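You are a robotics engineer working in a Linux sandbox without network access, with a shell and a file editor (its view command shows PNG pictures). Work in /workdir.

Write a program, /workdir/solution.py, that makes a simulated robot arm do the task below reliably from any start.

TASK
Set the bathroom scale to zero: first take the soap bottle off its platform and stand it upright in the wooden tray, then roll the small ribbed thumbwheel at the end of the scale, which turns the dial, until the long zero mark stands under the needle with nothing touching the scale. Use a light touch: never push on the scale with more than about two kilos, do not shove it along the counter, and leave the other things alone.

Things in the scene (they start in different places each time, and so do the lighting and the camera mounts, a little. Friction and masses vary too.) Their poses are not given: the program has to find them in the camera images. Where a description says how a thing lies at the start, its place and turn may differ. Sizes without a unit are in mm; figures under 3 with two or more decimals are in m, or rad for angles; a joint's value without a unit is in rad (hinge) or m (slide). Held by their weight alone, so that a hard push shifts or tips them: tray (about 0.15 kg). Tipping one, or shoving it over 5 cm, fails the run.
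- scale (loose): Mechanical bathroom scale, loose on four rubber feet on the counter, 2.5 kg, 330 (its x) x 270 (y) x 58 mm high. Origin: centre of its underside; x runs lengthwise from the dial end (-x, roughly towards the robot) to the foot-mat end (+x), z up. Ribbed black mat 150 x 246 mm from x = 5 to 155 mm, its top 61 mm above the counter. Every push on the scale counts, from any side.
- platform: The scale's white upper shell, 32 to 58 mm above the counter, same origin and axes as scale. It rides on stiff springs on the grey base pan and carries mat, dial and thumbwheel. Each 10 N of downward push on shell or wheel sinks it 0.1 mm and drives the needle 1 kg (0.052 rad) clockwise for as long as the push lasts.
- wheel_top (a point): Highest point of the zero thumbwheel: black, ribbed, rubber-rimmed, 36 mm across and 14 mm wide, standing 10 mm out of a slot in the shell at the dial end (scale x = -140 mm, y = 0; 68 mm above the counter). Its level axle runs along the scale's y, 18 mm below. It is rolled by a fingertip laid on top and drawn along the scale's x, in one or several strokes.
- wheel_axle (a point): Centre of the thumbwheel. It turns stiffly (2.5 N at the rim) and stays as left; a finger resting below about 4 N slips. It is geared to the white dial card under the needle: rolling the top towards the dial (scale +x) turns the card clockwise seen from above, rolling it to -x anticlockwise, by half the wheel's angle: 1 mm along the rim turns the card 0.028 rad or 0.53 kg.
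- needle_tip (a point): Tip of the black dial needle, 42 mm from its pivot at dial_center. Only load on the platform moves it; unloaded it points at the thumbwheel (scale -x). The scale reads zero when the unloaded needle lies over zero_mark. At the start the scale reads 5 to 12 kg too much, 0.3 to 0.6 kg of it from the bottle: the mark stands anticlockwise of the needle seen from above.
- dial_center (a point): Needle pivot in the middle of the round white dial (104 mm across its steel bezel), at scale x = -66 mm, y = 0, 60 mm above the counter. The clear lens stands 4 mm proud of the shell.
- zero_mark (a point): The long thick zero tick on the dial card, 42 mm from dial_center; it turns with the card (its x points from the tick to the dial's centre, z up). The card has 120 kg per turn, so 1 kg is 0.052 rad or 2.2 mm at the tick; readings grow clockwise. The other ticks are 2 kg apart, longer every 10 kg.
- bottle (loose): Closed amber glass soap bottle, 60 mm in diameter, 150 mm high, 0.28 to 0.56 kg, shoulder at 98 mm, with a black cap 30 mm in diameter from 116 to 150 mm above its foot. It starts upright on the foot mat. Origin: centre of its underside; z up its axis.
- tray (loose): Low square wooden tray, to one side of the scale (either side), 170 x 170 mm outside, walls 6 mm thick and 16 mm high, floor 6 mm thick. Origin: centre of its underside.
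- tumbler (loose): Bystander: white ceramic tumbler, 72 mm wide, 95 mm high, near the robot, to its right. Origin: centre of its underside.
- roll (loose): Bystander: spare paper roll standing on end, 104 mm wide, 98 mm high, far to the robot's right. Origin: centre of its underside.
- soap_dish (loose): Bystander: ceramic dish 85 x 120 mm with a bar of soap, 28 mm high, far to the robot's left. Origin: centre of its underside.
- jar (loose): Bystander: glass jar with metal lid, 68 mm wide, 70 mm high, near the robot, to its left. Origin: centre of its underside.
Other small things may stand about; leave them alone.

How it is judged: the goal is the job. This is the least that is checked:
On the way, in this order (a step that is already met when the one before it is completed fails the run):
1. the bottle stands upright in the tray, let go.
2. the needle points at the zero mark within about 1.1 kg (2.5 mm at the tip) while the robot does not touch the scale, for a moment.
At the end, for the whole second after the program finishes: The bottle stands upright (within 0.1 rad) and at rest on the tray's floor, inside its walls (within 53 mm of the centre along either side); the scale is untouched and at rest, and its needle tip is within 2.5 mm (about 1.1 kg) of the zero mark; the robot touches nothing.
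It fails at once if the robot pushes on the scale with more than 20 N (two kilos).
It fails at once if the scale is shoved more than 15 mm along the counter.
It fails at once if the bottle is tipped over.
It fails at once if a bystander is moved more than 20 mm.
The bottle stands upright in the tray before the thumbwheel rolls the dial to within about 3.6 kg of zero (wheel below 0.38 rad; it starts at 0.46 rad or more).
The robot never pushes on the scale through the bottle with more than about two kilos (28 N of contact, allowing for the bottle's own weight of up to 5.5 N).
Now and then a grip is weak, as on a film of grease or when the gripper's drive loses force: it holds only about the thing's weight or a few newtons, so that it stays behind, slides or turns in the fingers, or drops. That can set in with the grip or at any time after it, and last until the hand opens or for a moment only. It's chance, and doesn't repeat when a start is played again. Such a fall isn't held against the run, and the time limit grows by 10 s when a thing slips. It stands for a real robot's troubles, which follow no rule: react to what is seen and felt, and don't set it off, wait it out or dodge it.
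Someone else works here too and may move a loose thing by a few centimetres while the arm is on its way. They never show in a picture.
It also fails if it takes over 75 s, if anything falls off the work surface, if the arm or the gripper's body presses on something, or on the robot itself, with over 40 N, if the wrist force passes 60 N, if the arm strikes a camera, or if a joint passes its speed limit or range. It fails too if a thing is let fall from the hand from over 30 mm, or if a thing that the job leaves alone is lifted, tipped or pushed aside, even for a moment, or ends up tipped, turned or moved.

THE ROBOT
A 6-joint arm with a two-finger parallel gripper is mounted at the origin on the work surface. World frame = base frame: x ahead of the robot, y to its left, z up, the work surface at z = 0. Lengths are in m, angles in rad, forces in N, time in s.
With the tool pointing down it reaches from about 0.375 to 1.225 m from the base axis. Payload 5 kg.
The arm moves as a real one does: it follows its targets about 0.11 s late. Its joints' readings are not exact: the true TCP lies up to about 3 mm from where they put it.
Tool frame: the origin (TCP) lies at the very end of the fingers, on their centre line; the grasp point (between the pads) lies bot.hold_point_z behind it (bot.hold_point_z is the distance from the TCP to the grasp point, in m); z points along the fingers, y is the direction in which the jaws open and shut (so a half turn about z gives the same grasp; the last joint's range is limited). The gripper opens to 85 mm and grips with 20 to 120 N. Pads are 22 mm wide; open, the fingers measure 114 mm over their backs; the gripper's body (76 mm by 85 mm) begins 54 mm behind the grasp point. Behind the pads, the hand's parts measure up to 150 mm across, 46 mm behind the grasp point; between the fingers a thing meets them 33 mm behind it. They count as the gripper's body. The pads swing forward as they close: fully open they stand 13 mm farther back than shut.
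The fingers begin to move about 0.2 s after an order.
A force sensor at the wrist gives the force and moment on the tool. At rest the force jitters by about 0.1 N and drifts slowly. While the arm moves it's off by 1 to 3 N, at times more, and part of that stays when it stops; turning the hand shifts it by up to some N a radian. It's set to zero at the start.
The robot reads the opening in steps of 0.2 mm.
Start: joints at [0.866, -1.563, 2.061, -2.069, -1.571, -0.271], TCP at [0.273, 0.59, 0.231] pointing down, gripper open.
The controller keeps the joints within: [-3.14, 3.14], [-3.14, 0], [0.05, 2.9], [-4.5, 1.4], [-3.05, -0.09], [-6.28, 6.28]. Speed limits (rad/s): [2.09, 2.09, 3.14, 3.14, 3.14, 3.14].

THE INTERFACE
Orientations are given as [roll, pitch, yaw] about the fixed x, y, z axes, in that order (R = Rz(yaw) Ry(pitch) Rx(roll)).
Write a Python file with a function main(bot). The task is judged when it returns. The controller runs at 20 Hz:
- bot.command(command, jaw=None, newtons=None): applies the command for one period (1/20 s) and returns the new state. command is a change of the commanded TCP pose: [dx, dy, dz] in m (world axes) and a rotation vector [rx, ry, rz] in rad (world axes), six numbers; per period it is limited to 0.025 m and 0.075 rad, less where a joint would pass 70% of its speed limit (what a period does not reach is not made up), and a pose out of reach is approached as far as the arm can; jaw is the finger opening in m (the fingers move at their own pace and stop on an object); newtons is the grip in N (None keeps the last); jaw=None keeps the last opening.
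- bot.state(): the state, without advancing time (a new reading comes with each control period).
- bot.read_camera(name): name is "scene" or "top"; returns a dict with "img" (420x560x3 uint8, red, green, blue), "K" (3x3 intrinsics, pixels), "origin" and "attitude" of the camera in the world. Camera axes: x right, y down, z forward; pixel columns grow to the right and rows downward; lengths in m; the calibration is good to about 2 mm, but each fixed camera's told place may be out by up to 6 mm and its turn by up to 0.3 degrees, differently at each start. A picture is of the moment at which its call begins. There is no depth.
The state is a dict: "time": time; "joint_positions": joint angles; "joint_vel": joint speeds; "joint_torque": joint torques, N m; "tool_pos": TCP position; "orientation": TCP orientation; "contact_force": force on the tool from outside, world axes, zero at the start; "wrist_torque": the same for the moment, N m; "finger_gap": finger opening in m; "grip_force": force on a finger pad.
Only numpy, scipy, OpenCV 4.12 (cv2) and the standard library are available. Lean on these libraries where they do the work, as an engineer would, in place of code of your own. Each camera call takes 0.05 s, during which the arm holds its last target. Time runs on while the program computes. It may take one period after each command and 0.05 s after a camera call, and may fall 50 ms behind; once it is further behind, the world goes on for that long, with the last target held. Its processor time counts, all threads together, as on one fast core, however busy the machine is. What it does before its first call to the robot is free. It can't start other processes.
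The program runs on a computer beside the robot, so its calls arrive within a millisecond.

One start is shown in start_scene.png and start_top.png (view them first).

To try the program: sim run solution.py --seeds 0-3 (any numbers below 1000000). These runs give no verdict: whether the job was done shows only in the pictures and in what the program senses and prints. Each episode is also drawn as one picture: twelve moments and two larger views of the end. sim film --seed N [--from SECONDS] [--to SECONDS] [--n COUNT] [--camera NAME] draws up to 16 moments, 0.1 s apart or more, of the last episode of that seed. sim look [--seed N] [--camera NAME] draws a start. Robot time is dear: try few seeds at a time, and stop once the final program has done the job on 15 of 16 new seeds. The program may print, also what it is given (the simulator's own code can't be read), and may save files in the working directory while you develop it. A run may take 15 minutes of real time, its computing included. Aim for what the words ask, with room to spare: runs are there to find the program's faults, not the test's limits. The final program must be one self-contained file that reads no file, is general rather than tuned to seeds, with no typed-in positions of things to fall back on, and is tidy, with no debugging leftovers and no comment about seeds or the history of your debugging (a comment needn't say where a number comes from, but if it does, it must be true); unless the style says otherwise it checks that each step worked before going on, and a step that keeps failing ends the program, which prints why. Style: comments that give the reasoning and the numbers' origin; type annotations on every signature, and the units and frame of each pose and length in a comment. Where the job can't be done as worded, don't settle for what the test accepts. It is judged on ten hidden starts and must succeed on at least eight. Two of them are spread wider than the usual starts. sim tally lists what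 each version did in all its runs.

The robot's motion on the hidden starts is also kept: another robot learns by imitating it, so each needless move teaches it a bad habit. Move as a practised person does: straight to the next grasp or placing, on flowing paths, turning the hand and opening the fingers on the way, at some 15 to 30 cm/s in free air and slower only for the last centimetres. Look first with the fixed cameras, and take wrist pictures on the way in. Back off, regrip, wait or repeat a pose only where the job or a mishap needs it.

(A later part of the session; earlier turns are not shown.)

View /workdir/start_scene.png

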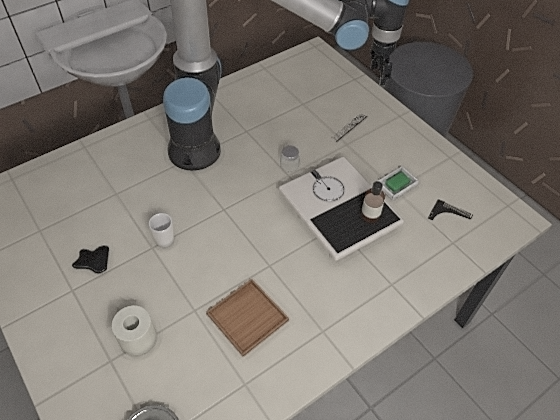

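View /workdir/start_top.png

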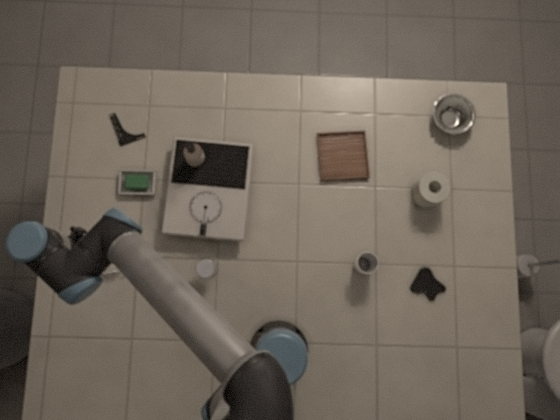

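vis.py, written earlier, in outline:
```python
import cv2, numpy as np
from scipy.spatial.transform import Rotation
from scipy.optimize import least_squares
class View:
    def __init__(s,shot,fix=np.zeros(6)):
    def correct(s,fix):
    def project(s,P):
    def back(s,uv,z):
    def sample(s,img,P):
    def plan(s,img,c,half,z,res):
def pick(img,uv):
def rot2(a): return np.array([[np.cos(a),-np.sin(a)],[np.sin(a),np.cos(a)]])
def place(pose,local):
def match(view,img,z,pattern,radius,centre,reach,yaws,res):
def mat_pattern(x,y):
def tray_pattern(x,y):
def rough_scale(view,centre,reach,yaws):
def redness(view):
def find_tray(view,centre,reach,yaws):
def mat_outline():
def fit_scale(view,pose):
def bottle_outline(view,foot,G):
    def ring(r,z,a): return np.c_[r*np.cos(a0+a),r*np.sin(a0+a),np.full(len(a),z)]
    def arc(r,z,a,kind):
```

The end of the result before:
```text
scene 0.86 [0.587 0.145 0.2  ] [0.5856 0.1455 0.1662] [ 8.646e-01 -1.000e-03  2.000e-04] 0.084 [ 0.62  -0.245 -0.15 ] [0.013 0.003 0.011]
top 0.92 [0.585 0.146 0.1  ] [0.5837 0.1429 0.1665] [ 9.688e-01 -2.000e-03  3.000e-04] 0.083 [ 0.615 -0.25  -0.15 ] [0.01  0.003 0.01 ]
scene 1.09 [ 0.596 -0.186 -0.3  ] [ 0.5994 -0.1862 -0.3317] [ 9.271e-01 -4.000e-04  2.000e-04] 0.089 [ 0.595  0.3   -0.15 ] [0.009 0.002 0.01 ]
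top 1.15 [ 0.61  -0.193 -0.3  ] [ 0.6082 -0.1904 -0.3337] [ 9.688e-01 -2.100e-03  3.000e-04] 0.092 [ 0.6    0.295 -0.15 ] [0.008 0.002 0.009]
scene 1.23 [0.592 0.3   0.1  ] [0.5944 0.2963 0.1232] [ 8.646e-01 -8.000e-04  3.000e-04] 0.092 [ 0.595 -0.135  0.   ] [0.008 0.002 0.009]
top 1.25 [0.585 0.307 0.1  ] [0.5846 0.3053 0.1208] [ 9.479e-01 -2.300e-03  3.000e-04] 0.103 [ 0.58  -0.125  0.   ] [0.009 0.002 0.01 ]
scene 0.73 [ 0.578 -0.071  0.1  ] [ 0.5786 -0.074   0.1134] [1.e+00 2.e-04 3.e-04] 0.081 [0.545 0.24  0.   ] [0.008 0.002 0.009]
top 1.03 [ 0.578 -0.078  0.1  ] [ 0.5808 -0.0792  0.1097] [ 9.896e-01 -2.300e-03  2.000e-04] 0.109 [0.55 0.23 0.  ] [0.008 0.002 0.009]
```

```bash
cd /workdir; cat > t2.py <<'E'
from vis import *
import pickle,glob,time
rows=[]
for f,uv in zip(sorted(glob.glob('data/s*.pkl')),[(243,148),(380,145),(181,153),(312,141)]):
    d=pickle.load(open(f,'rb'));r=[]
    p0=View(d['top'][0]).back(np.array(uv,float),.14)
    for n in('scene','top'):
        sh=dict(d[n][0]); sh['img']=np.mean([x['img'] for x in d[n]],0)
        v=View(sh); foot=np.r_[p0[:2],.061]
        img=np.log(v.rgb+10); img=np.dstack([np.log(v.grey+10),redness(v)*8])
        def score(xy,G):
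            p,o,i,k=bottle_outline(v,foot,G)
            F=np.c_[xy,np.full(len(xy),.061)][:,None]
            D=v.sample(img,F+i)-v.sample(img,F+o)
            return np.stack([D[:,k==0,0].mean(1),D[:,k==1,1].mean(1),-D[:,k==2,0].mean(1)],1)
        g=np.arange(-.02,.02,.0005); xy=foot[:2]+np.stack(np.meshgrid(g,g),-1).reshape(-1,2)
        G=[.02,.07,.116]
        best=max((( score(xy,[z,.07,.116])@[1,0,1]).max(),z) for z in np.arange(.01,.035,.001))
        G[0]=best[1]; s=score(xy,G); b=xy[(s@[1,0,1]).argmax()]
        G[1]=max((score(b[None],[G[0],z,.116])[0,1],z) for z in np.arange(.05,.09,.001))[1]
        print(n,b.round(4),np.round(G,3),score(b[None],G).round(2),[xy[s[:,j].argmax()].round(4)-b for j in (0,2)])
        p=bottle_outline(v,foot,G)[0]+np.r_[b,.061]; u=v.project(p); c=u.mean(0).astype(int)-25
        im=cv2.resize(sh['img'][c[1]:c[1]+50,c[0]:c[0]+50].astype(np.uint8),None,fx=8,fy=8,interpolation=cv2.INTER_CUBIC)
        for q in u: cv2.circle(im,tuple(((q-c+.5)*8).astype(int)),2,(0,255,0),-1)
        r.append(im)
    rows.append(np.vstack(r))
cv2.imwrite('a.png',np.hstack(rows)[...,::-1])
E
python3 t2.py
```

View /workdir/a.png

```text
scene [0.6267 0.1395] [0.024 0.08  0.116] [[0.77 0.12 0.86]] [array([0.00051821, 0.00050136]), array([-0.00048179, -0.00049864])]
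top [0.6267 0.137 ] [0.012 0.07  0.116] [[0.65 0.09 0.17]] [array([1.82140961e-05, 1.36422859e-06]), array([0.00201821, 0.00100136])]
scene [ 0.6389 -0.2727] [0.03  0.084 0.116] [[1.16 0.21 0.9 ]] [array([5.00382511e-04, 1.72596324e-06]), array([-0.00049962, -0.00049827])]
top [ 0.6384 -0.2727] [0.034 0.089 0.116] [[ 0.74  0.08 -0.02]] [array([3.82510693e-07, 1.72596324e-06]), array([-0.02399962, -0.01799827])]
scene [0.6266 0.3317] [0.024 0.078 0.116] [[0.64 0.2  0.59]] [array([-3.39372479e-05,  3.26252412e-05]), array([-3.39372479e-05,  3.26252412e-05])]
top [0.6121 0.3377] [0.034 0.089 0.116] [[0.71 0.16 0.06]] [array([-3.39372479e-05,  3.26252412e-05]), array([-0.01603394, -0.01546737])]
scene [ 0.6648 -0.0765] [0.025 0.081 0.116] [[0.63 0.06 0.42]] [array([ 0.00048066, -0.00047438]), array([-0.00101934, -0.00097438])]
top [ 0.6688 -0.082 ] [0.014 0.083 0.116] [[0.68 0.08 0.28]] [array([-0.00051934,  0.00052562]), array([ 0.00048066, -0.00097438])]
```

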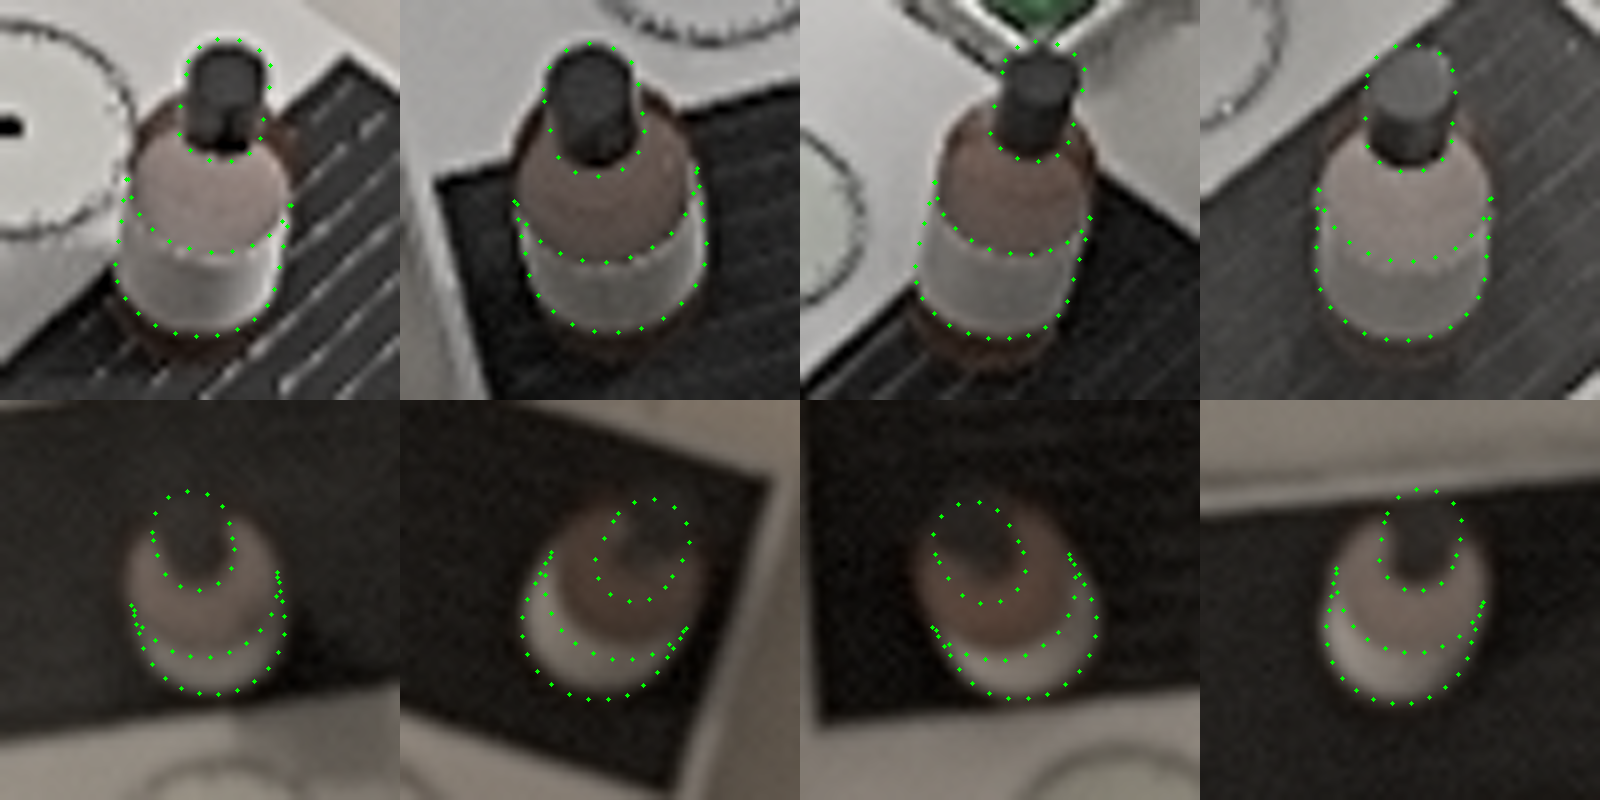

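```bash
cd /workdir; mkdir -p log; (cat vis.py; cat <<'E'
import pickle,os
def find_bottle(v,c,reach,z):
    img=np.dstack([np.log(v.grey+10),redness(v)*8])
    for r,st in((reach,.003),(.004,.0005)):
        p,o,i,k=bottle_outline(v,np.r_[c,z],[.025,.08,.116])
        g=np.arange(-r,r,st); xy=c+np.stack(np.meshgrid(g,g),-1).reshape(-1,2)
        F=np.c_[xy,np.full(len(xy),z)][:,None]
        D=np.tanh(2*(v.sample(img,F+i)-v.sample(img,F+o)))
        s=D[:,k==0,0].mean(1)+D[:,k==1,1].mean(1)-D[:,k==2,0].mean(1)
        c=xy[s.argmax()]
    return c,s.max()
def main(bot):
    L={'st':[],'im':[]}
    def shot(n,tag):
        st=bot.state(); c=bot.read_camera(n); L['im'].append((n,tag,st,c)); return View(c)
    vs=[shot(n,'start') for n in('scene','top')]
    poses=[];trays=[]
    for v in vs:
        sc,m=rough_scale(v,np.array([.7,0]),[.35,.6],np.arange(-.9,.91,.1))
        poses.append(fit_scale(v,np.r_[m[:2]-rot2(m[2])@[.08,0],m[2]])[0])
        trays.append(find_tray(v,np.array([.65,0]),[.35,.65],np.arange(-.75,.8,.15))[1])
    pose=np.mean(poses,0); tray=np.mean(trays,0)
    b,s=find_bottle(vs[0],place(poses[0],[.08,0]),.12,.061); b=b+(pose-poses[0])[:2]
    print(poses,tray,b,s)
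    st=bot.state(); cur=np.r_[st['tool_pos'],st['orientation'][2]]
    def step(p,tag,**k):
        d=p-cur; cur[:]=p
        s=bot.command([d[0],d[1],d[2],0,0,d[3]],**k); L['st'].append((tag,cur.copy(),s)); return s
    def go(p,T,tag,**k):
        a=cur.copy(); n=int(T*20)
        for i in range(1,n+1):
            u=i/n; step(a+(np.array(p)-a)*u**3*(10-15*u+6*u*u),tag,**k)
    def both(tag):
        shot('scene',tag);shot('top',tag)
    y=pose[2]
    go(cur+[0,0,.04,0],.5,'up')
    go([*b,.25,y],3.5,'to'); both('mov'); go(cur,.4,'w'); both('hover')
    go([*b,.181,y],1.2,'down'); go(cur,.3,'w'); both('around')
    go(cur,1.5,'close',jaw=0,newtons=60); both('grip')
    go(cur+[0,0,.02,0],.8,'lift'); go(cur,.4,'w'); both('lifted')
    go([*tray[:2],cur[2],y],3,'carry'); both('overtray')
    go([*tray[:2],.132,y],1,'lower'); go(cur,.4,'w');both('low')
    f0=bot.state()['contact_force'][2]
    for i in range(40):
        s=step(cur-[0,0,.0004,0],'set')
        if s['contact_force'][2]-f0>2.5: break
    go(cur,.3,'w')
    go(cur,1,'open',jaw=.07); both('placed')
    go(cur+[0,0,.06,0],.7,'up'); both('left')
    w=place(pose,[-.14-.007,0])
    go([*w,.19,y],2.5,'to',jaw=.003); both('above')
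    go([*w,.075,y],1.2,'down'); go(cur,.4,'w'); both('pre')
    f0=bot.state()['contact_force'].copy()
    for i in range(120):
        s=step(cur-[0,0,.0001,0],'touch')
        if s['contact_force'][2]-f0[2]>6: break
    go(cur,.5,'w'); both('touch')
    u=np.r_[np.cos(y),np.sin(y),0,0]
    for i in range(56):
        fz=bot.state()['contact_force'][2]-f0[2]
        step(cur+u*.00025+[0,0,np.clip((fz-9)*.00001,-.0001,.0002),0],'roll')
        if i%4==3: shot('scene','roll')
    go(cur,.3,'w');both('rolled')
    go(cur+[0,0,.01,0],.5,'off'); go(cur,.3,'w');both('off')
    go(cur+[-.1,.2,.1,0],1.5,'away'); both('end')
    pickle.dump(L,open('log/e_%.3f_%.3f.pkl'%tuple(pose[:2]),'wb'))
E
) > explore.py; sim run explore.py --seeds 0-2; ls log pics
```

```text
seed 0: ran (32.85 s, 0.05 s of it while the program computed)
  peaks (forces smoothed over 0.04 s; joint_speed as a share of its limit): {'wrist_N': 11.37, 'joint_speed': 0.37}
  printed:
    [array([ 0.57859702, -0.07404581,  0.11340555]), array([ 0.5808239 , -0.07921442,  0.10973931])] [5.47500000e-01 2.35000000e-01 1.11022302e-16] [ 0.66619658 -0.07907711] 1.2956012
seed 1: ran (33.35 s)
  peaks (forces smoothed over 0.04 s; joint_speed as a share of its limit): {'wrist_N': 10.07, 'joint_speed': 0.28}
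  printed:
    [array([0.59444677, 0.29628455, 0.1232093 ]), array([0.58463299, 0.30528944, 0.1208152 ])] [ 5.87500000e-01 -1.30000000e-01  1.11022302e-16] [0.62243343 0.33511882] 1.6950209
seed 2: ran (33.5 s)
  peaks (forces smoothed over 0.04 s; joint_speed as a share of its limit): {'wrist_N': 11.21, 'joint_speed': 0.5}; upsets: ['tray was moved 19 mm at 12.7 s']
  printed:
    [array([ 0.59942168, -0.18620648, -0.33170267]), array([ 0.6082233 , -0.19038297, -0.33371039])] [ 0.5975  0.2975 -0.15  ] [ 0.64296163 -0.27484699] 2.1445415
seed 0 drawn, picture: /workdir/pics/film_7_0.png
seed 1 drawn, picture: /workdir/pics/film_7_1.png
seed 2 drawn, picture: /workdir/pics/film_7_2.png
3 run
log:
e_0.580_-0.077.pkl
e_0.590_0.301.pkl
e_0.604_-0.188.pkl

pics:
film_7_0.png
film_7_1.png
film_7_2.png
look_1.png
look_2.png
```

View /workdir/pics/film_7_0.png

```bash
cd /workdir; python3 -c "import matplotlib; print(1)"; cat > p.py <<'E'
import pickle,glob,numpy as np
np.set_printoptions(precision=2,suppress=True,linewidth=200)
L=pickle.load(open(sorted(glob.glob('log/e_*'))[0],'rb'))
for i,(tag,c,s) in enumerate(L['st']):
    if i%(2 if tag in('close','lift','set','touch','roll','open','w') else 6)==0: print('%5.2f %-6s'%(s['time'],tag),c[:3]*1e3,(s['tool_pos']-c[:3])*1e3,s['contact_force'],s['wrist_torque'],'%.1f %.0f'%(s['finger_gap']*1e3,s['grip_force']))
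E
python3 p.py
```

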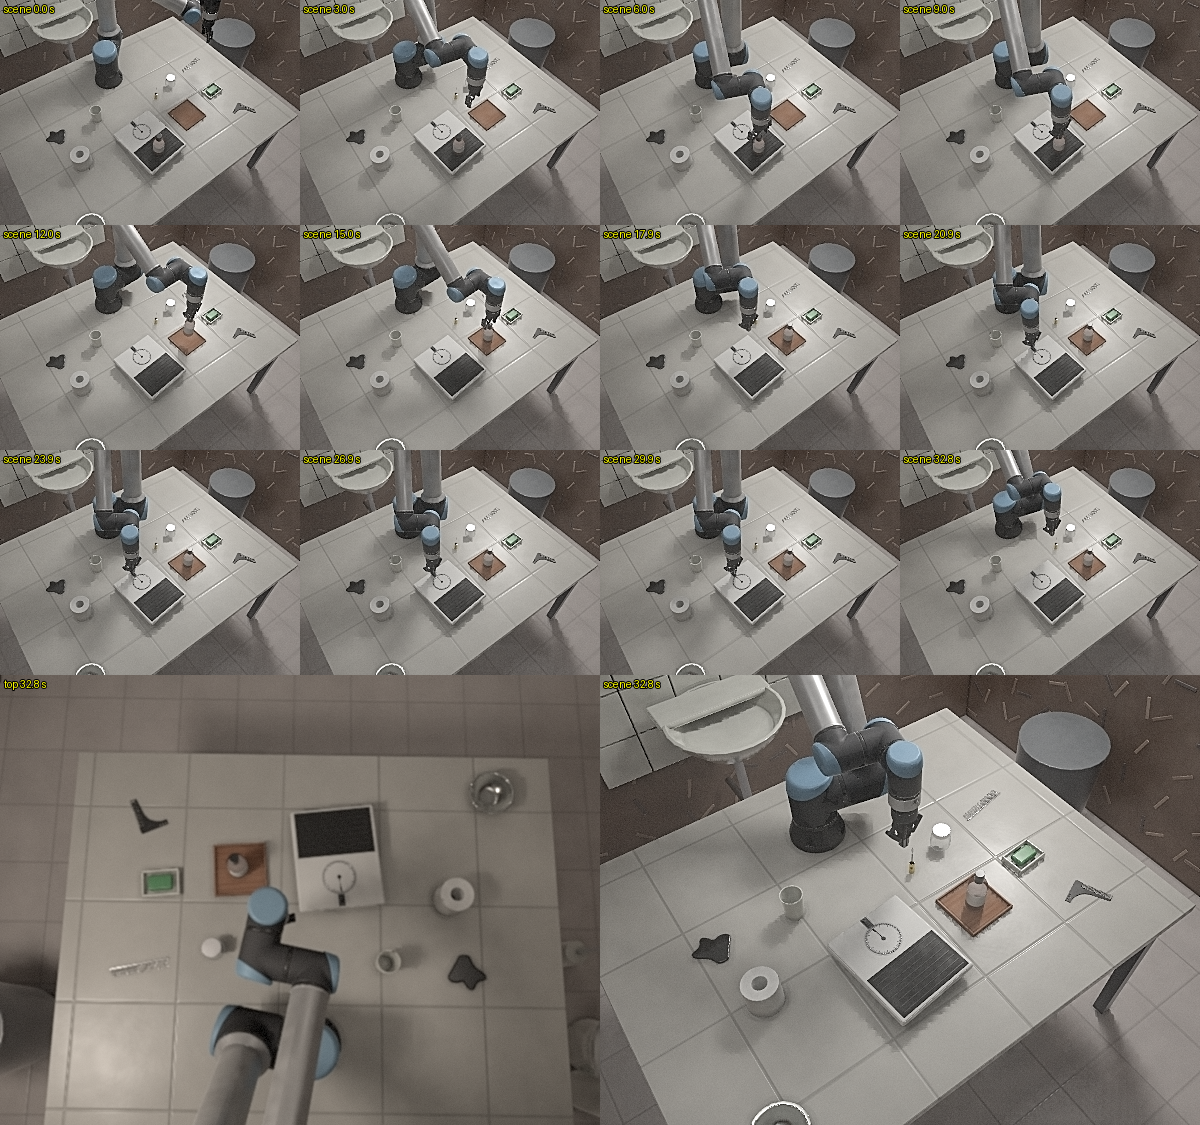

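```text
 0.20 up     [273.22 589.81 231.69] [-0.   -0.   -0.33] [-0.18  0.01 -0.24] [-0.   -0.01  0.01] 85.4 0
 0.50 up     [273.22 589.81 264.82] [ -0.06  -0.09 -13.54] [-0.1   0.06  0.18] [-0.   -0.01  0.01] 85.4 0
 0.80 to     [273.51 589.32 271.33] [-0.15  0.51  0.06] [-0.3   0.38  0.01] [ 0.02  0.01 -0.01] 85.4 0
 1.10 to     [280.05 578.19 270.97] [-3.26  5.56  0.18] [-0.3   0.45 -0.23] [ 0.04  0.05 -0.01] 85.4 0
 1.40 to     [300.53 543.33 269.86] [-8.34 14.23  0.43] [-0.36  1.68 -0.58] [ 0.09  0.06 -0.  ] 85.4 0
 1.70 to     [337.31 480.73 267.86] [-13.61  23.5    0.8 ] [-0.41  0.63 -0.18] [ 0.08  0.06 -0.02] 85.4 0
 2.00 to     [388.39 393.78 265.09] [-17.86  31.05   1.07] [-0.16  0.27  0.17] [0.07 0.04 0.02] 85.4 0
 2.30 to     [448.7  291.12 261.81] [-20.24  35.42   1.21] [-0.13  1.32  0.74] [ 0.02  0.02 -0.01] 85.4 0
 2.60 to     [511.45 184.32 258.41] [-20.39  35.73   1.15] [-0.35 -1.02 -0.21] [-0.01  0.   -0.01] 85.4 0
 2.90 to     [569.38  85.71 255.26] [-18.21  31.84   1.09] [ 0.87 -1.07  0.37] [-0.04 -0.04 -0.01] 85.4 0
 3.20 to     [616.13   6.13 252.72] [-14.09  24.48   0.84] [ 0.09 -1.12 -0.17] [-0.06 -0.04 -0.  ] 85.4 0
 3.50 to     [647.52 -47.28 251.01] [-8.83 15.2   0.5 ] [ 1.05 -0.26 -0.74] [-0.07 -0.06 -0.02] 85.4 0
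 3.80 to     [662.83 -73.35 250.18] [-3.68  6.28  0.2 ] [ 0.75 -0.9   0.2 ] [-0.08 -0.04 -0.01] 85.4 0
 4.10 to     [666.19 -79.06 250.  ] [-0.39  0.64 -0.  ] [ 0.36 -0.37 -0.07] [-0.02 -0.02 -0.  ] 85.4 0
 4.30 w      [666.2  -79.08 250.  ] [-0.   -0.   -0.01] [ 0.33  0.01 -0.04] [ 0.02 -0.01  0.  ] 85.4 0
 4.40 w      [666.2  -79.08 250.  ] [-0. -0. -0.] [0.2  0.04 0.  ] [ 0.   -0.02  0.01] 85.4 0
 4.50 w      [666.2  -79.08 250.  ] [-0. -0. -0.] [ 0.43  0.01 -0.04] [ 0. -0.  0.] 85.4 0
 4.60 w      [666.2  -79.08 250.  ] [ 0.  0. -0.] [ 0.41  0.08 -0.16] [-0.   -0.01 -0.  ] 85.4 0
 4.90 down   [666.2  -79.08 248.89] [ 0.02 -0.01  0.97] [0.42 0.   0.03] [ 0.01 -0.02 -0.  ] 85.4 0
 5.20 down   [666.2  -79.08 231.01] [ 0.12 -0.04  8.27] [ 0.19 -0.84 -0.03] [0.   0.01 0.  ] 85.4 0
 5.50 down   [666.2  -79.08 199.99] [ 0.04 -0.01 10.23] [-0.21 -0.64 -0.18] [-0.02 -0.01 -0.03] 85.4 0
 5.80 down   [666.2  -79.08 182.11] [-0.1   0.03  3.62] [ 0.47 -0.16 -0.42] [-0.01 -0.01  0.01] 85.4 0
 6.00 w      [666.2  -79.08 181.  ] [-0.08  0.03  0.14] [ 0.64 -0.13  0.  ] [ 0.01 -0.01  0.  ] 85.4 0
 6.10 w      [666.2  -79.08 181.  ] [-0.03  0.01 -0.02] [ 0.36 -0.    0.03] [-0.02 -0.01 -0.  ] 85.4 0
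 6.20 w      [666.2  -79.08 181.  ] [-0.    0.   -0.01] [ 0.35 -0.11 -0.02] [ 0.   -0.01 -0.01] 85.4 0
 6.40 close  [666.2  -79.08 181.  ] [ 0.  0. -0.] [ 0.31 -0.24 -0.13] [ 0.01 -0.02  0.  ] 85.4 0
 6.50 close  [666.2  -79.08 181.  ] [0. 0. 0.] [ 0.46 -0.02 -0.07] [ 0.01 -0.02 -0.01] 85.4 0
 6.60 close  [666.2  -79.08 181.  ] [0.   0.   0.01] [ 0.39 -0.21 -0.07] [ 0.01 -0.01 -0.01] 79.9 0
 6.70 close  [666.2  -79.08 181.  ] [0. 0. 0.] [ 0.35 -0.12 -0.07] [ 0.   -0.02 -0.01] 66.3 0
 6.80 close  [666.2  -79.08 181.  ] [-0.  0. -0.] [ 0.37 -0.08  0.06] [ 0.   -0.01 -0.01] 51.7 0
 6.90 close  [666.2  -79.08 181.  ] [ 0.01 -0.02  0.01] [-0.15  0.43  0.68] [0.08 0.03 0.01] 36.1 0
 7.00 close  [666.2  -79.08 181.  ] [ 0.16 -0.2   0.22] [ 0.38 -2.07  1.82] [-0.69 -0.06  0.01] 28.5 60
 7.10 close  [666.2  -79.08 181.  ] [ 0.17 -0.2   0.22] [ 0.39 -1.97  1.5 ] [-0.65 -0.07 -0.01] 28.5 60
 7.20 close  [666.2  -79.08 181.  ] [ 0.17 -0.2   0.23] [ 0.38 -2.    1.44] [-0.65 -0.05 -0.02] 28.5 60
 7.30 close  [666.2  -79.08 181.  ] [ 0.17 -0.2   0.23] [ 0.4  -2.03  1.54] [-0.64 -0.07  0.02] 28.5 60
 7.40 close  [666.2  -79.08 181.  ] [ 0.16 -0.2   0.22] [ 0.39 -2.15  1.58] [-0.65 -0.06 -0.01] 28.5 60
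 7.50 close  [666.2  -79.08 181.  ] [ 0.17 -0.2   0.23] [ 0.42 -2.23  1.58] [-0.66 -0.07 -0.  ] 28.5 60
 7.60 close  [666.2  -79.08 181.  ] [ 0.17 -0.2   0.23] [ 0.33 -2.13  1.6 ] [-0.63 -0.06 -0.01] 28.5 60
 7.70 close  [666.2  -79.08 181.  ] [ 0.17 -0.2   0.23] [ 0.33 -2.13  1.62] [-0.65 -0.07  0.01] 28.5 60
 7.80 close  [666.2  -79.08 181.  ] [ 0.17 -0.2   0.23] [ 0.49 -2.01  1.54] [-0.64 -0.07 -0.01] 28.5 60
 8.00 lift   [666.2  -79.08 181.04] [ 0.16 -0.2   0.18] [ 0.38 -1.98  1.54] [-0.64 -0.07 -0.  ] 28.5 60
 8.10 lift   [666.2  -79.08 181.98] [ 0.11 -0.18 -0.67] [ 0.76 -1.91 -0.64] [-0.71 -0.14 -0.  ] 28.5 59
 8.20 lift   [666.2  -79.08 184.6 ] [-0.3   0.09 -2.75] [-0.04 -0.1  -5.24] [0.02 0.07 0.  ] 28.5 59
 8.30 lift   [666.2  -79.08 188.68] [-0.4   0.15 -4.38] [ 0.48 -0.35 -4.95] [ 0.01 -0.01  0.  ] 28.5 59
 8.40 lift   [666.2  -79.08 193.32] [-0.37  0.14 -5.05] [ 0.16 -0.39 -4.47] [0.   0.01 0.01] 28.5 59
 8.50 lift   [666.2  -79.08 197.4 ] [-0.32  0.13 -4.61] [ 0.46 -0.06 -4.64] [ 0.   -0.01 -0.  ] 28.5 59
 8.60 lift   [666.2  -79.08 200.02] [-0.27  0.11 -3.23] [ 0.42 -0.47 -4.69] [-0.01 -0.    0.01] 28.5 59
 8.70 lift   [666.2  -79.08 200.96] [-0.24  0.1  -1.55] [ 0.27 -0.41 -4.36] [-0.    0.01  0.01] 28.5 59
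 8.80 w      [666.2  -79.08 201.  ] [-0.25  0.1  -0.57] [ 0.42 -0.2  -4.6 ] [-0.    0.01  0.  ] 28.5 59
 8.90 w      [666.2  -79.08 201.  ] [-0.29  0.12 -0.44] [ 0.19 -0.16 -4.85] [ 0.   -0.01 -0.01] 28.5 59
 9.00 w      [666.2  -79.08 201.  ] [-0.31  0.13 -0.45] [ 0.29 -0.18 -4.8 ] [-0. -0. -0.] 28.5 59
 9.10 w      [666.2  -79.08 201.  ] [-0.32  0.13 -0.45] [ 0.27 -0.05 -4.76] [-0. -0. -0.] 28.5 59
 9.40 carry  [666.06 -78.71 201.  ] [-0.19 -0.15 -0.45] [ 0.39 -0.31 -4.75] [-0.01 -0.02  0.  ] 28.5 59
 9.70 carry  [663.04 -70.72 201.  ] [ 1.2  -3.87 -0.45] [ 0.49 -0.76 -4.77] [-0.08 -0.03 -0.01] 28.5 59
10.00 carry  [653.91 -46.57 201.  ] [ 3.41 -9.68 -0.44] [ 0.38 -0.19 -5.06] [-0.1  -0.02 -0.01] 28.5 59
10.30 carry  [638.28  -5.22 201.  ] [  5.52 -15.18  -0.43] [ 0.58 -0.99 -4.23] [-0.06 -0.03  0.01] 28.5 59
10.60 carry  [617.9   48.71 201.  ] [  6.88 -18.71  -0.42] [ 0.87 -0.92 -4.52] [-0.05 -0.01 -0.01] 28.5 59
10.90 carry  [595.79 107.21 201.  ] [  7.12 -19.39  -0.43] [ 1.1  -0.79 -4.88] [-0.   -0.03  0.  ] 28.2 62
11.20 carry  [575.41 161.14 201.  ] [  6.21 -17.05  -0.41] [-0.62  0.74 -5.24] [0.05 0.01 0.01] 28.2 62
11.50 carry  [559.79 202.49 201.  ] [  4.34 -12.27  -0.41] [ 0.1  -0.05 -6.05] [ 0.06  0.02 -0.  ] 28.2 62
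11.80 carry  [550.66 226.64 201.  ] [ 2.06 -6.38 -0.42] [ 0.17  0.23 -4.51] [ 0.09  0.01 -0.01] 28.2 62
12.10 carry  [547.64 234.64 201.  ] [ 0.19 -1.46 -0.42] [ 0.2  -0.06 -4.93] [ 0.07  0.02 -0.01] 28.2 62
12.50 lower  [547.5  235.   199.16] [-0.31 -0.03  1.17] [ 0.36 -0.02 -4.27] [-0.    0.01  0.  ] 28.2 62
12.80 lower  [547.5  235.   172.93] [-0.15 -0.   11.11] [ 0.09  0.11 -4.18] [-0.   -0.02 -0.01] 28.2 62
13.10 lower  [547.5  235.   139.14] [-0.33 -0.04  9.07] [ 0.54  0.38 -5.56] [ 0.   -0.03 -0.  ] 28.2 62
13.40 w      [547.5 235.  132. ] [-0.5  -0.06 -0.12] [ 0.08 -0.23 -4.95] [-0.01 -0.01  0.  ] 28.2 62
13.50 w      [547.5 235.  132. ] [-0.41 -0.05 -0.4 ] [-0.   -0.13 -4.65] [ 0.   -0.01 -0.01] 28.2 62
13.60 w      [547.5 235.  132. ] [-0.37 -0.04 -0.39] [-0.14 -0.19 -4.53] [-0.02  0.01 -0.01] 28.2 62
13.70 w      [547.5 235.  132. ] [-0.36 -0.04 -0.38] [ 0.1  -0.13 -4.62] [ 0.    0.02 -0.  ] 28.2 62
13.90 set    [547.5 235.  131.6] [-0.36 -0.04  0.02] [-0.1  -0.22 -4.39] [-0.    0.02  0.  ] 28.2 62
14.00 set    [547.5 235.  130.8] [-0.33 -0.03  0.4 ] [ 0.   -0.   -4.34] [0.   0.   0.01] 28.2 62
14.10 w      [547.5 235.  130.4] [0.04 0.   0.46] [-1.7  -0.3   5.64] [-0.04  0.5   0.01] 28.2 63
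14.20 w      [547.5 235.  130.4] [0.3  0.04 0.41] [-1.77 -0.52  7.29] [-0.1   0.57  0.  ] 28.2 64
14.30 w      [547.5 235.  130.4] [0.33 0.04 0.41] [-1.85 -0.52  7.27] [-0.1   0.56  0.01] 28.2 64
14.40 open   [547.5 235.  130.4] [0.33 0.04 0.41] [-1.84 -0.62  7.09] [-0.09  0.58  0.01] 28.2 64
14.50 open   [547.5 235.  130.4] [0.33 0.04 0.42] [-1.97 -0.5   7.18] [-0.07  0.57 -0.  ] 28.2 64
14.60 open   [547.5 235.  130.4] [0.07 0.01 0.13] [0.06 0.07 0.14] [-0.01  0.01  0.01] 34.1 0
14.70 open   [547.5 235.  130.4] [0.   0.   0.01] [ 0.21 -0.27  0.16] [ 0.  0. -0.] 48.9 0
14.80 open   [547.5 235.  130.4] [-0.  0.  0.] [ 0.14 -0.24 -0.13] [-0.    0.01 -0.  ] 63.5 0
14.90 open   [547.5 235.  130.4] [ 0.01 -0.    0.  ] [ 0.1  -0.22 -0.03] [-0.01 -0.01  0.02] 70.0 0
15.00 open   [547.5 235.  130.4] [0. 0. 0.] [ 0.14 -0.19 -0.13] [ 0.01 -0.01 -0.01] 70.0 0
15.10 open   [547.5 235.  130.4] [ 0. -0.  0.] [ 0.33 -0.05 -0.03] [-0.01 -0.01 -0.01] 70.0 0
15.20 open   [547.5 235.  130.4] [-0.  0.  0.] [ 0.05 -0.27 -0.03] [-0.01 -0.02 -0.01] 70.0 0
15.30 open   [547.5 235.  130.4] [-0.  0.  0.] [ 0.26 -0.18 -0.09] [-0.   -0.01 -0.01] 70.0 0
15.70 up     [547.5  235.   145.18] [-0.22 -0.04 -9.88] [ 0.46 -0.08 -0.89] [-0.01 -0.03 -0.  ] 70.0 0
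16.00 up     [547.5  235.   186.23] [  0.15   0.02 -11.18] [ 0.16 -0.18  1.21] [ 0.   -0.02 -0.  ] 70.0 0
16.40 to     [547.28 234.35 190.4 ] [0.24 0.5  0.03] [ 0.05 -0.26 -0.02] [ 0.01 -0.   -0.01] 70.0 0
16.70 to     [542.52 220.66 190.38] [2.35 6.73 0.01] [ 0.07  0.67 -0.23] [ 0.06 -0.03 -0.01] 34.3 0
17.00 to     [528.93 181.51 190.33] [ 5.46 15.52  0.04] [0.43 0.12 0.02] [ 0.06 -0.03 -0.01] 3.0 0
17.30 to     [507.35 119.37 190.26] [ 7.91 22.28  0.1 ] [-0.61  0.5  -0.1 ] [ 0.05 -0.04 -0.01] 3.0 0
17.60 to     [482.06  46.51 190.17] [ 8.69 24.36  0.11] [ 0.28  0.5  -1.26] [-0.   -0.    0.01] 3.0 0
17.90 to     [458.66 -20.89 190.09] [ 7.57 21.03  0.14] [ 0.43  0.46 -0.37] [-0.04 -0.01 -0.01] 3.0 0
18.20 to     [442.1  -68.58 190.03] [ 4.8  13.49  0.04] [-0.36 -1.62 -0.79] [-0.09  0.02  0.  ] 3.0 0
18.50 to     [434.6  -90.19 190.  ] [1.73 4.8  0.03] [-0.05 -0.81 -0.08] [-0.07  0.02 -0.02] 3.0 0
18.90 down   [433.62 -93.   189.92] [0.01 0.   0.08] [ 0.25 -0.15 -0.23] [-0.03 -0.02 -0.02] 3.0 0
19.20 down   [433.62 -93.   172.49] [ 0.17 -0.11  9.58] [-0.14 -0.2   1.2 ] [ 0.01  0.   -0.01] 3.0 0
19.50 down   [433.62 -93.   123.56] [ 0.21 -0.14 17.78] [ 0.38 -0.03  0.21] [0.01 0.   0.01] 3.0 0
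19.80 down   [433.62 -93.    82.42] [-0.05  0.02 10.57] [-0.09  0.11 -0.76] [-0.   -0.01  0.  ] 3.0 0
20.10 w      [433.62 -93.    75.  ] [-0.12  0.07  0.32] [ 0.33 -0.19 -0.2 ] [ 0.   -0.02  0.01] 3.0 0
20.20 w      [433.62 -93.    75.  ] [-0.05  0.03 -0.01] [ 0.42 -0.12  0.13] [ 0.   -0.02 -0.01] 3.0 0
20.30 w      [433.62 -93.    75.  ] [-0.01  0.01 -0.01] [ 0.3  -0.04  0.18] [-0.   -0.01 -0.  ] 3.0 0
20.40 w      [433.62 -93.    75.  ] [-0.  0. -0.] [ 0.23 -0.08  0.01] [-0.01 -0.02 -0.01] 3.0 0
20.60 touch  [433.62 -93.    74.9 ] [-0.   0.   0.1] [ 0.46 -0.1   0.12] [ 0.   -0.03 -0.02] 3.0 0
20.70 touch  [433.62 -93.    74.7 ] [ 0.   -0.    0.19] [ 0.42  0.02 -0.07] [ 0.   -0.02 -0.01] 3.0 0
20.80 touch  [433.62 -93.    74.5 ] [ 0.  -0.   0.2] [ 0.4  -0.11  0.08] [ 0.01 -0.02  0.  ] 3.0 0
20.90 touch  [433.62 -93.    74.3 ] [-0.   0.   0.2] [ 0.37 -0.08 -0.02] [ 0. -0.  0.] 3.0 0
21.00 touch  [433.62 -93.    74.1 ] [-0.   0.   0.2] [ 0.15 -0.14  0.12] [ 0.02 -0.01  0.02] 3.0 0
21.10 touch  [433.62 -93.    73.9 ] [-0.  -0.   0.2] [0.27 0.02 0.18] [ 0.01 -0.01  0.  ] 3.0 0
21.20 touch  [433.62 -93.    73.7 ] [-0.   0.   0.2] [0.3  0.01 0.17] [-0.01 -0.02  0.  ] 3.0 0
21.30 touch  [433.62 -93.    73.5 ] [-0.  -0.   0.2] [0.26 0.21 0.07] [ 0.02 -0.01 -0.01] 3.0 0
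21.40 touch  [433.62 -93.    73.3 ] [-0.   0.   0.2] [0.36 0.15 0.16] [ 0.01 -0.01  0.01] 3.0 0
21.50 touch  [433.62 -93.    73.1 ] [-0.   0.   0.2] [0.24 0.06 0.02] [ 0.   -0.02 -0.  ] 3.0 0
21.60 touch  [433.62 -93.    72.9 ] [-0.   0.   0.2] [ 0.46 -0.03  0.15] [ 0.01 -0.01 -0.  ] 3.0 0
21.70 touch  [433.62 -93.    72.7 ] [-0.  -0.   0.2] [ 0.17 -0.05 -0.03] [ 0.01 -0.01 -0.01] 3.0 0
21.80 touch  [433.62 -93.    72.5 ] [-0.   0.   0.2] [0.43 0.08 0.03] [ 0.01 -0.    0.  ] 3.0 0
21.90 touch  [433.62 -93.    72.3 ] [-0.   0.   0.2] [0.29 0.11 0.1 ] [ 0.02 -0.03 -0.02] 3.0 0
22.00 touch  [433.62 -93.    72.1 ] [-0.   0.   0.2] [0.21 0.12 0.23] [ 0.01 -0.01 -0.02] 3.0 0
22.10 touch  [433.62 -93.    71.9 ] [-0.   0.   0.2] [0.24 0.01 0.28] [ 0.   -0.02 -0.01] 3.0 0
22.20 touch  [433.62 -93.    71.7 ] [ 0.  -0.   0.2] [0.34 0.05 0.03] [ 0.01 -0.01 -0.02] 3.0 0
22.30 touch  [433.62 -93.    71.5 ] [-0.   0.   0.2] [ 0.31  0.18 -0.  ] [ 0.   -0.01 -0.  ] 3.0 0
22.40 touch  [433.62 -93.    71.3 ] [-0.   0.   0.2] [0.23 0.12 0.04] [-0.01 -0.03 -0.01] 3.0 0
22.50 touch  [433.62 -93.    71.1 ] [0.  0.  0.2] [0.36 0.09 0.04] [ 0.03 -0.02  0.01] 3.0 0
22.60 touch  [433.62 -93.    70.9 ] [-0.  -0.   0.2] [0.24 0.11 0.07] [ 0.01 -0.01 -0.01] 3.0 0
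22.70 touch  [433.62 -93.    70.7 ] [-0.  -0.   0.2] [ 0.3   0.08 -0.05] [-0.01 -0.01 -0.01] 3.0 0
22.80 touch  [433.62 -93.    70.5 ] [ 0.  -0.   0.2] [ 0.39  0.08 -0.13] [-0.   -0.01 -0.  ] 3.0 0
22.90 touch  [433.62 -93.    70.3 ] [-0.   0.   0.2] [0.37 0.08 0.03] [-0.01 -0.02 -0.02] 3.0 0
23.00 touch  [433.62 -93.    70.1 ] [-0.   0.   0.2] [ 0.32 -0.09  0.04] [-0.   -0.01 -0.  ] 3.0 0
23.10 touch  [433.62 -93.    69.9 ] [-0.   0.   0.2] [0.3  0.04 0.06] [-0.01 -0.03 -0.  ] 3.0 0
23.20 touch  [433.62 -93.    69.7 ] [-0.   0.   0.2] [ 0.16 -0.03  0.07] [-0.   -0.02  0.  ] 3.0 0
23.30 touch  [433.62 -93.    69.5 ] [-0.   0.   0.2] [0.33 0.01 0.12] [ 0.   -0.02 -0.  ] 3.0 0
23.40 touch  [433.62 -93.    69.3 ] [-0.   0.   0.2] [ 0.32 -0.05  0.11] [ 0.01 -0.01 -0.01] 3.0 0
23.50 touch  [433.62 -93.    69.1 ] [-0.   0.   0.2] [0.36 0.05 0.  ] [-0.01  0.    0.  ] 3.0 0
23.60 touch  [433.62 -93.    68.9 ] [-0.  -0.   0.2] [ 0.43 -0.01  0.07] [ 0.   -0.02  0.  ] 3.0 0
23.70 touch  [433.62 -93.    68.7 ] [-0.   0.   0.2] [ 0.2  -0.21  0.22] [-0.01 -0.01 -0.01] 3.0 0
23.80 touch  [433.62 -93.    68.5 ] [-0.  -0.   0.2] [ 0.37 -0.14  0.08] [-0.01 -0.02  0.01] 3.0 0
23.90 touch  [433.62 -93.    68.3 ] [-0.   0.   0.2] [ 0.37 -0.1   0.01] [-0.   -0.    0.02] 3.0 0
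24.00 touch  [433.62 -93.    68.1 ] [-0.   0.   0.2] [ 0.11 -0.25 -0.09] [-0.01 -0.01 -0.  ] 3.0 0
24.10 touch  [433.62 -93.    67.9 ] [-0.  -0.   0.2] [ 0.3  -0.19 -0.09] [-0.01 -0.01 -0.  ] 3.0 0
24.20 touch  [433.62 -93.    67.7 ] [0.  0.  0.2] [ 0.4  -0.2   0.29] [-0. -0.  0.] 3.0 0
24.30 touch  [433.62 -93.    67.5 ] [ 0.03 -0.03  0.24] [-0.03 -0.07  1.72] [0.07 0.14 0.01] 3.0 1
24.40 touch  [433.62 -93.    67.3 ] [ 0.07 -0.05  0.28] [-0.93  0.28  3.66] [ 0.17  0.34 -0.  ] 3.0 2
24.50 touch  [433.62 -93.    67.1 ] [ 0.11 -0.09  0.33] [-1.96  0.59  5.86] [ 0.28  0.59 -0.02] 3.0 3
24.60 w      [433.62 -93.    67.  ] [ 0.14 -0.12  0.29] [-2.89  1.29  8.3 ] [ 0.4   0.88 -0.01] 3.0 4
24.70 w      [433.62 -93.    67.  ] [ 0.16 -0.13  0.23] [-3.5   1.5   8.88] [ 0.46  1.01 -0.01] 3.0 5
24.80 w      [433.62 -93.    67.  ] [ 0.16 -0.13  0.23] [-3.42  1.77  9.14] [ 0.46  1.04 -0.  ] 3.0 5
24.90 w      [433.62 -93.    67.  ] [ 0.16 -0.13  0.23] [-3.42  1.45  9.08] [ 0.47  1.02 -0.  ] 3.0 5
25.00 w      [433.62 -93.    67.  ] [ 0.16 -0.13  0.23] [-3.6   1.53  9.07] [ 0.46  1.04 -0.01] 3.0 5
25.20 roll   [433.87 -92.97  67.  ] [-0.08 -0.15  0.23] [-3.63  1.45  9.18] [ 0.46  1.06 -0.  ] 3.0 5
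25.30 roll   [434.37 -92.91  67.01] [-0.31 -0.15  0.22] [-3.83  1.76  9.86] [ 0.58  1.13 -0.  ] 3.0 5
25.45 roll   [434.87 -92.86  67.03] [-0.15 -0.16  0.23] [-3.61  2.26 10.25] [ 0.69  1.08 -0.  ] 3.0 5
25.55 roll   [435.36 -92.8   67.05] [-0.28 -0.17  0.23] [-3.61  2.11 10.42] [0.71 1.06 0.01] 3.0 5
25.70 roll   [435.86 -92.75  67.08] [-0.12 -0.16  0.25] [-3.44  2.42 10.7 ] [ 0.77  0.99 -0.  ] 3.0 5
25.80 roll   [436.36 -92.69  67.12] [-0.25 -0.17  0.24] [-3.47  2.45 10.45] [0.77 0.97 0.01] 3.0 5
25.95 roll   [436.85 -92.64  67.15] [-0.11 -0.15  0.25] [-3.01  2.67 10.34] [0.79 0.89 0.  ] 3.0 5
26.05 roll   [437.35 -92.58  67.17] [-0.25 -0.16  0.24] [-3.08  2.5  10.25] [0.77 0.89 0.01] 3.0 5
26.20 roll   [437.85 -92.52  67.19] [-0.12 -0.14  0.24] [-3.12  2.35  9.65] [0.75 0.88 0.01] 3.0 5
26.30 roll   [438.34 -92.47  67.21] [-0.26 -0.15  0.23] [-2.88  2.44  9.35] [0.74 0.88 0.01] 3.0 5
26.45 roll   [438.84 -92.41  67.22] [-0.14 -0.13  0.24] [-3.02  2.21  9.33] [0.71 0.88 0.01] 3.0 5
26.55 roll   [439.34 -92.36  67.22] [-0.28 -0.14  0.23] [-3.04  2.1   9.09] [ 0.7  0.9 -0. ] 3.0 5
26.70 roll   [439.84 -92.3   67.23] [-0.14 -0.13  0.24] [-3.04  2.3   9.09] [ 0.7   0.89 -0.  ] 3.0 5
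26.80 roll   [440.33 -92.25  67.23] [-0.28 -0.15  0.23] [-3.13  1.91  9.08] [0.68 0.89 0.  ] 3.0 5
26.95 roll   [440.83 -92.19  67.23] [-0.14 -0.13  0.24] [-3.09  1.95  8.99] [ 0.7  0.9 -0. ] 3.0 5
27.05 roll   [441.33 -92.13  67.23] [-0.28 -0.15  0.23] [-3.14  1.98  9.12] [ 0.66  0.9  -0.  ] 3.0 5
27.20 roll   [441.82 -92.08  67.23] [-0.15 -0.13  0.23] [-3.05  2.01  9.05] [ 0.68  0.89 -0.02] 3.0 5
27.30 roll   [442.32 -92.02  67.23] [-0.28 -0.15  0.23] [-2.7   2.07  8.77] [ 0.66  0.9  -0.01] 3.0 5
27.45 roll   [442.82 -91.97  67.23] [-0.15 -0.14  0.24] [-2.82  2.12  9.09] [ 0.68  0.89 -0.02] 3.0 5
27.55 roll   [443.31 -91.91  67.23] [-0.28 -0.15  0.23] [-2.89  2.23  9.03] [ 0.66  0.91 -0.01] 3.0 5
27.70 roll   [443.81 -91.86  67.23] [-0.15 -0.14  0.23] [-2.89  2.12  8.97] [ 0.66  0.91 -0.02] 3.0 5
27.80 roll   [444.31 -91.8   67.24] [-0.28 -0.15  0.23] [-2.92  2.22  9.1 ] [ 0.65  0.93 -0.02] 3.0 5
27.95 roll   [444.8  -91.74  67.24] [-0.15 -0.14  0.23] [-2.94  2.01  9.17] [ 0.64  0.93 -0.01] 3.0 5
28.05 roll   [445.3  -91.69  67.24] [-0.29 -0.15  0.23] [-3.09  2.1   9.25] [ 0.63  0.93 -0.01] 3.0 5
28.20 roll   [445.8  -91.63  67.24] [-0.15 -0.14  0.24] [-3.07  2.16  8.8 ] [ 0.64  0.93 -0.02] 3.0 5
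28.30 roll   [446.3  -91.58  67.24] [-0.29 -0.15  0.23] [-3.08  2.29  9.11] [ 0.64  0.95 -0.02] 3.0 5
28.45 roll   [446.79 -91.52  67.24] [-0.15 -0.14  0.23] [-3.02  2.18  9.07] [ 0.62  0.95 -0.03] 3.0 5
28.55 roll   [447.29 -91.47  67.24] [-0.29 -0.15  0.23] [-2.82  2.01  8.88] [ 0.6   0.93 -0.04] 3.0 5
28.70 w      [447.54 -91.44  67.24] [ 0.09 -0.12  0.24] [-2.56  2.05  8.9 ] [ 0.59  0.9  -0.02] 3.0 4
28.80 w      [447.54 -91.44  67.24] [ 0.18 -0.1   0.23] [-2.47  2.06  8.8 ] [ 0.58  0.9  -0.03] 3.0 4
28.90 w      [447.54 -91.44  67.24] [ 0.19 -0.1   0.23] [-2.6   1.97  8.87] [ 0.57  0.9  -0.03] 3.0 4
29.20 off    [447.54 -91.44  68.87] [ 0.11 -0.05 -1.19] [-0.9   1.08  3.98] [ 0.39  0.38 -0.03] 3.0 2
29.50 off    [447.54 -91.44  77.16] [ 0.03 -0.01 -1.78] [0.09 0.33 0.33] [-0.01 -0.02  0.01] 3.0 0
29.60 w      [447.54 -91.44  77.24] [ 0.07 -0.03 -0.29] [ 0.05 -0.03 -0.1 ] [ 0.   -0.02  0.01] 3.0 0
29.70 w      [447.54 -91.44  77.24] [ 0.05 -0.02  0.  ] [ 0.32 -0.12 -0.39] [-0.   -0.01  0.  ] 3.0 0
29.80 w      [447.54 -91.44  77.24] [0.01 0.   0.01] [ 0.16 -0.16 -0.15] [ 0.02 -0.03 -0.  ] 3.0 0
30.20 away   [443.99 -84.34  80.79] [ 2.44 -4.89 -2.45] [ 0.56 -0.97 -0.39] [-0.09 -0.05 -0.01] 3.0 0
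30.50 away   [421.38 -39.12 103.4 ] [  9.61 -19.02  -9.49] [ 0.79 -0.73 -0.69] [-0.11 -0.06 -0.01] 3.0 0
30.80 away   [385.18  33.27 139.59] [ 12.66 -24.57 -12.25] [-0.09  0.22  0.06] [-0.01 -0.03 -0.  ] 3.0 0
31.10 away   [356.21  91.22 168.57] [  8.25 -15.86  -7.88] [-0.06  0.06  0.87] [ 0.1   0.05 -0.01] 3.0 0
31.40 away   [347.57 108.49 177.21] [ 1.21 -2.23 -1.05] [-0.19  0.26  0.37] [ 0.08  0.03 -0.01] 3.0 0
Traceback (most recent call last):
  File "<string>", line 1, in <module>
    import matplotlib; print(1)
    ^^^^^^^^^^^^^^^^^
ModuleNotFoundError: No module named 'matplotlib'
```

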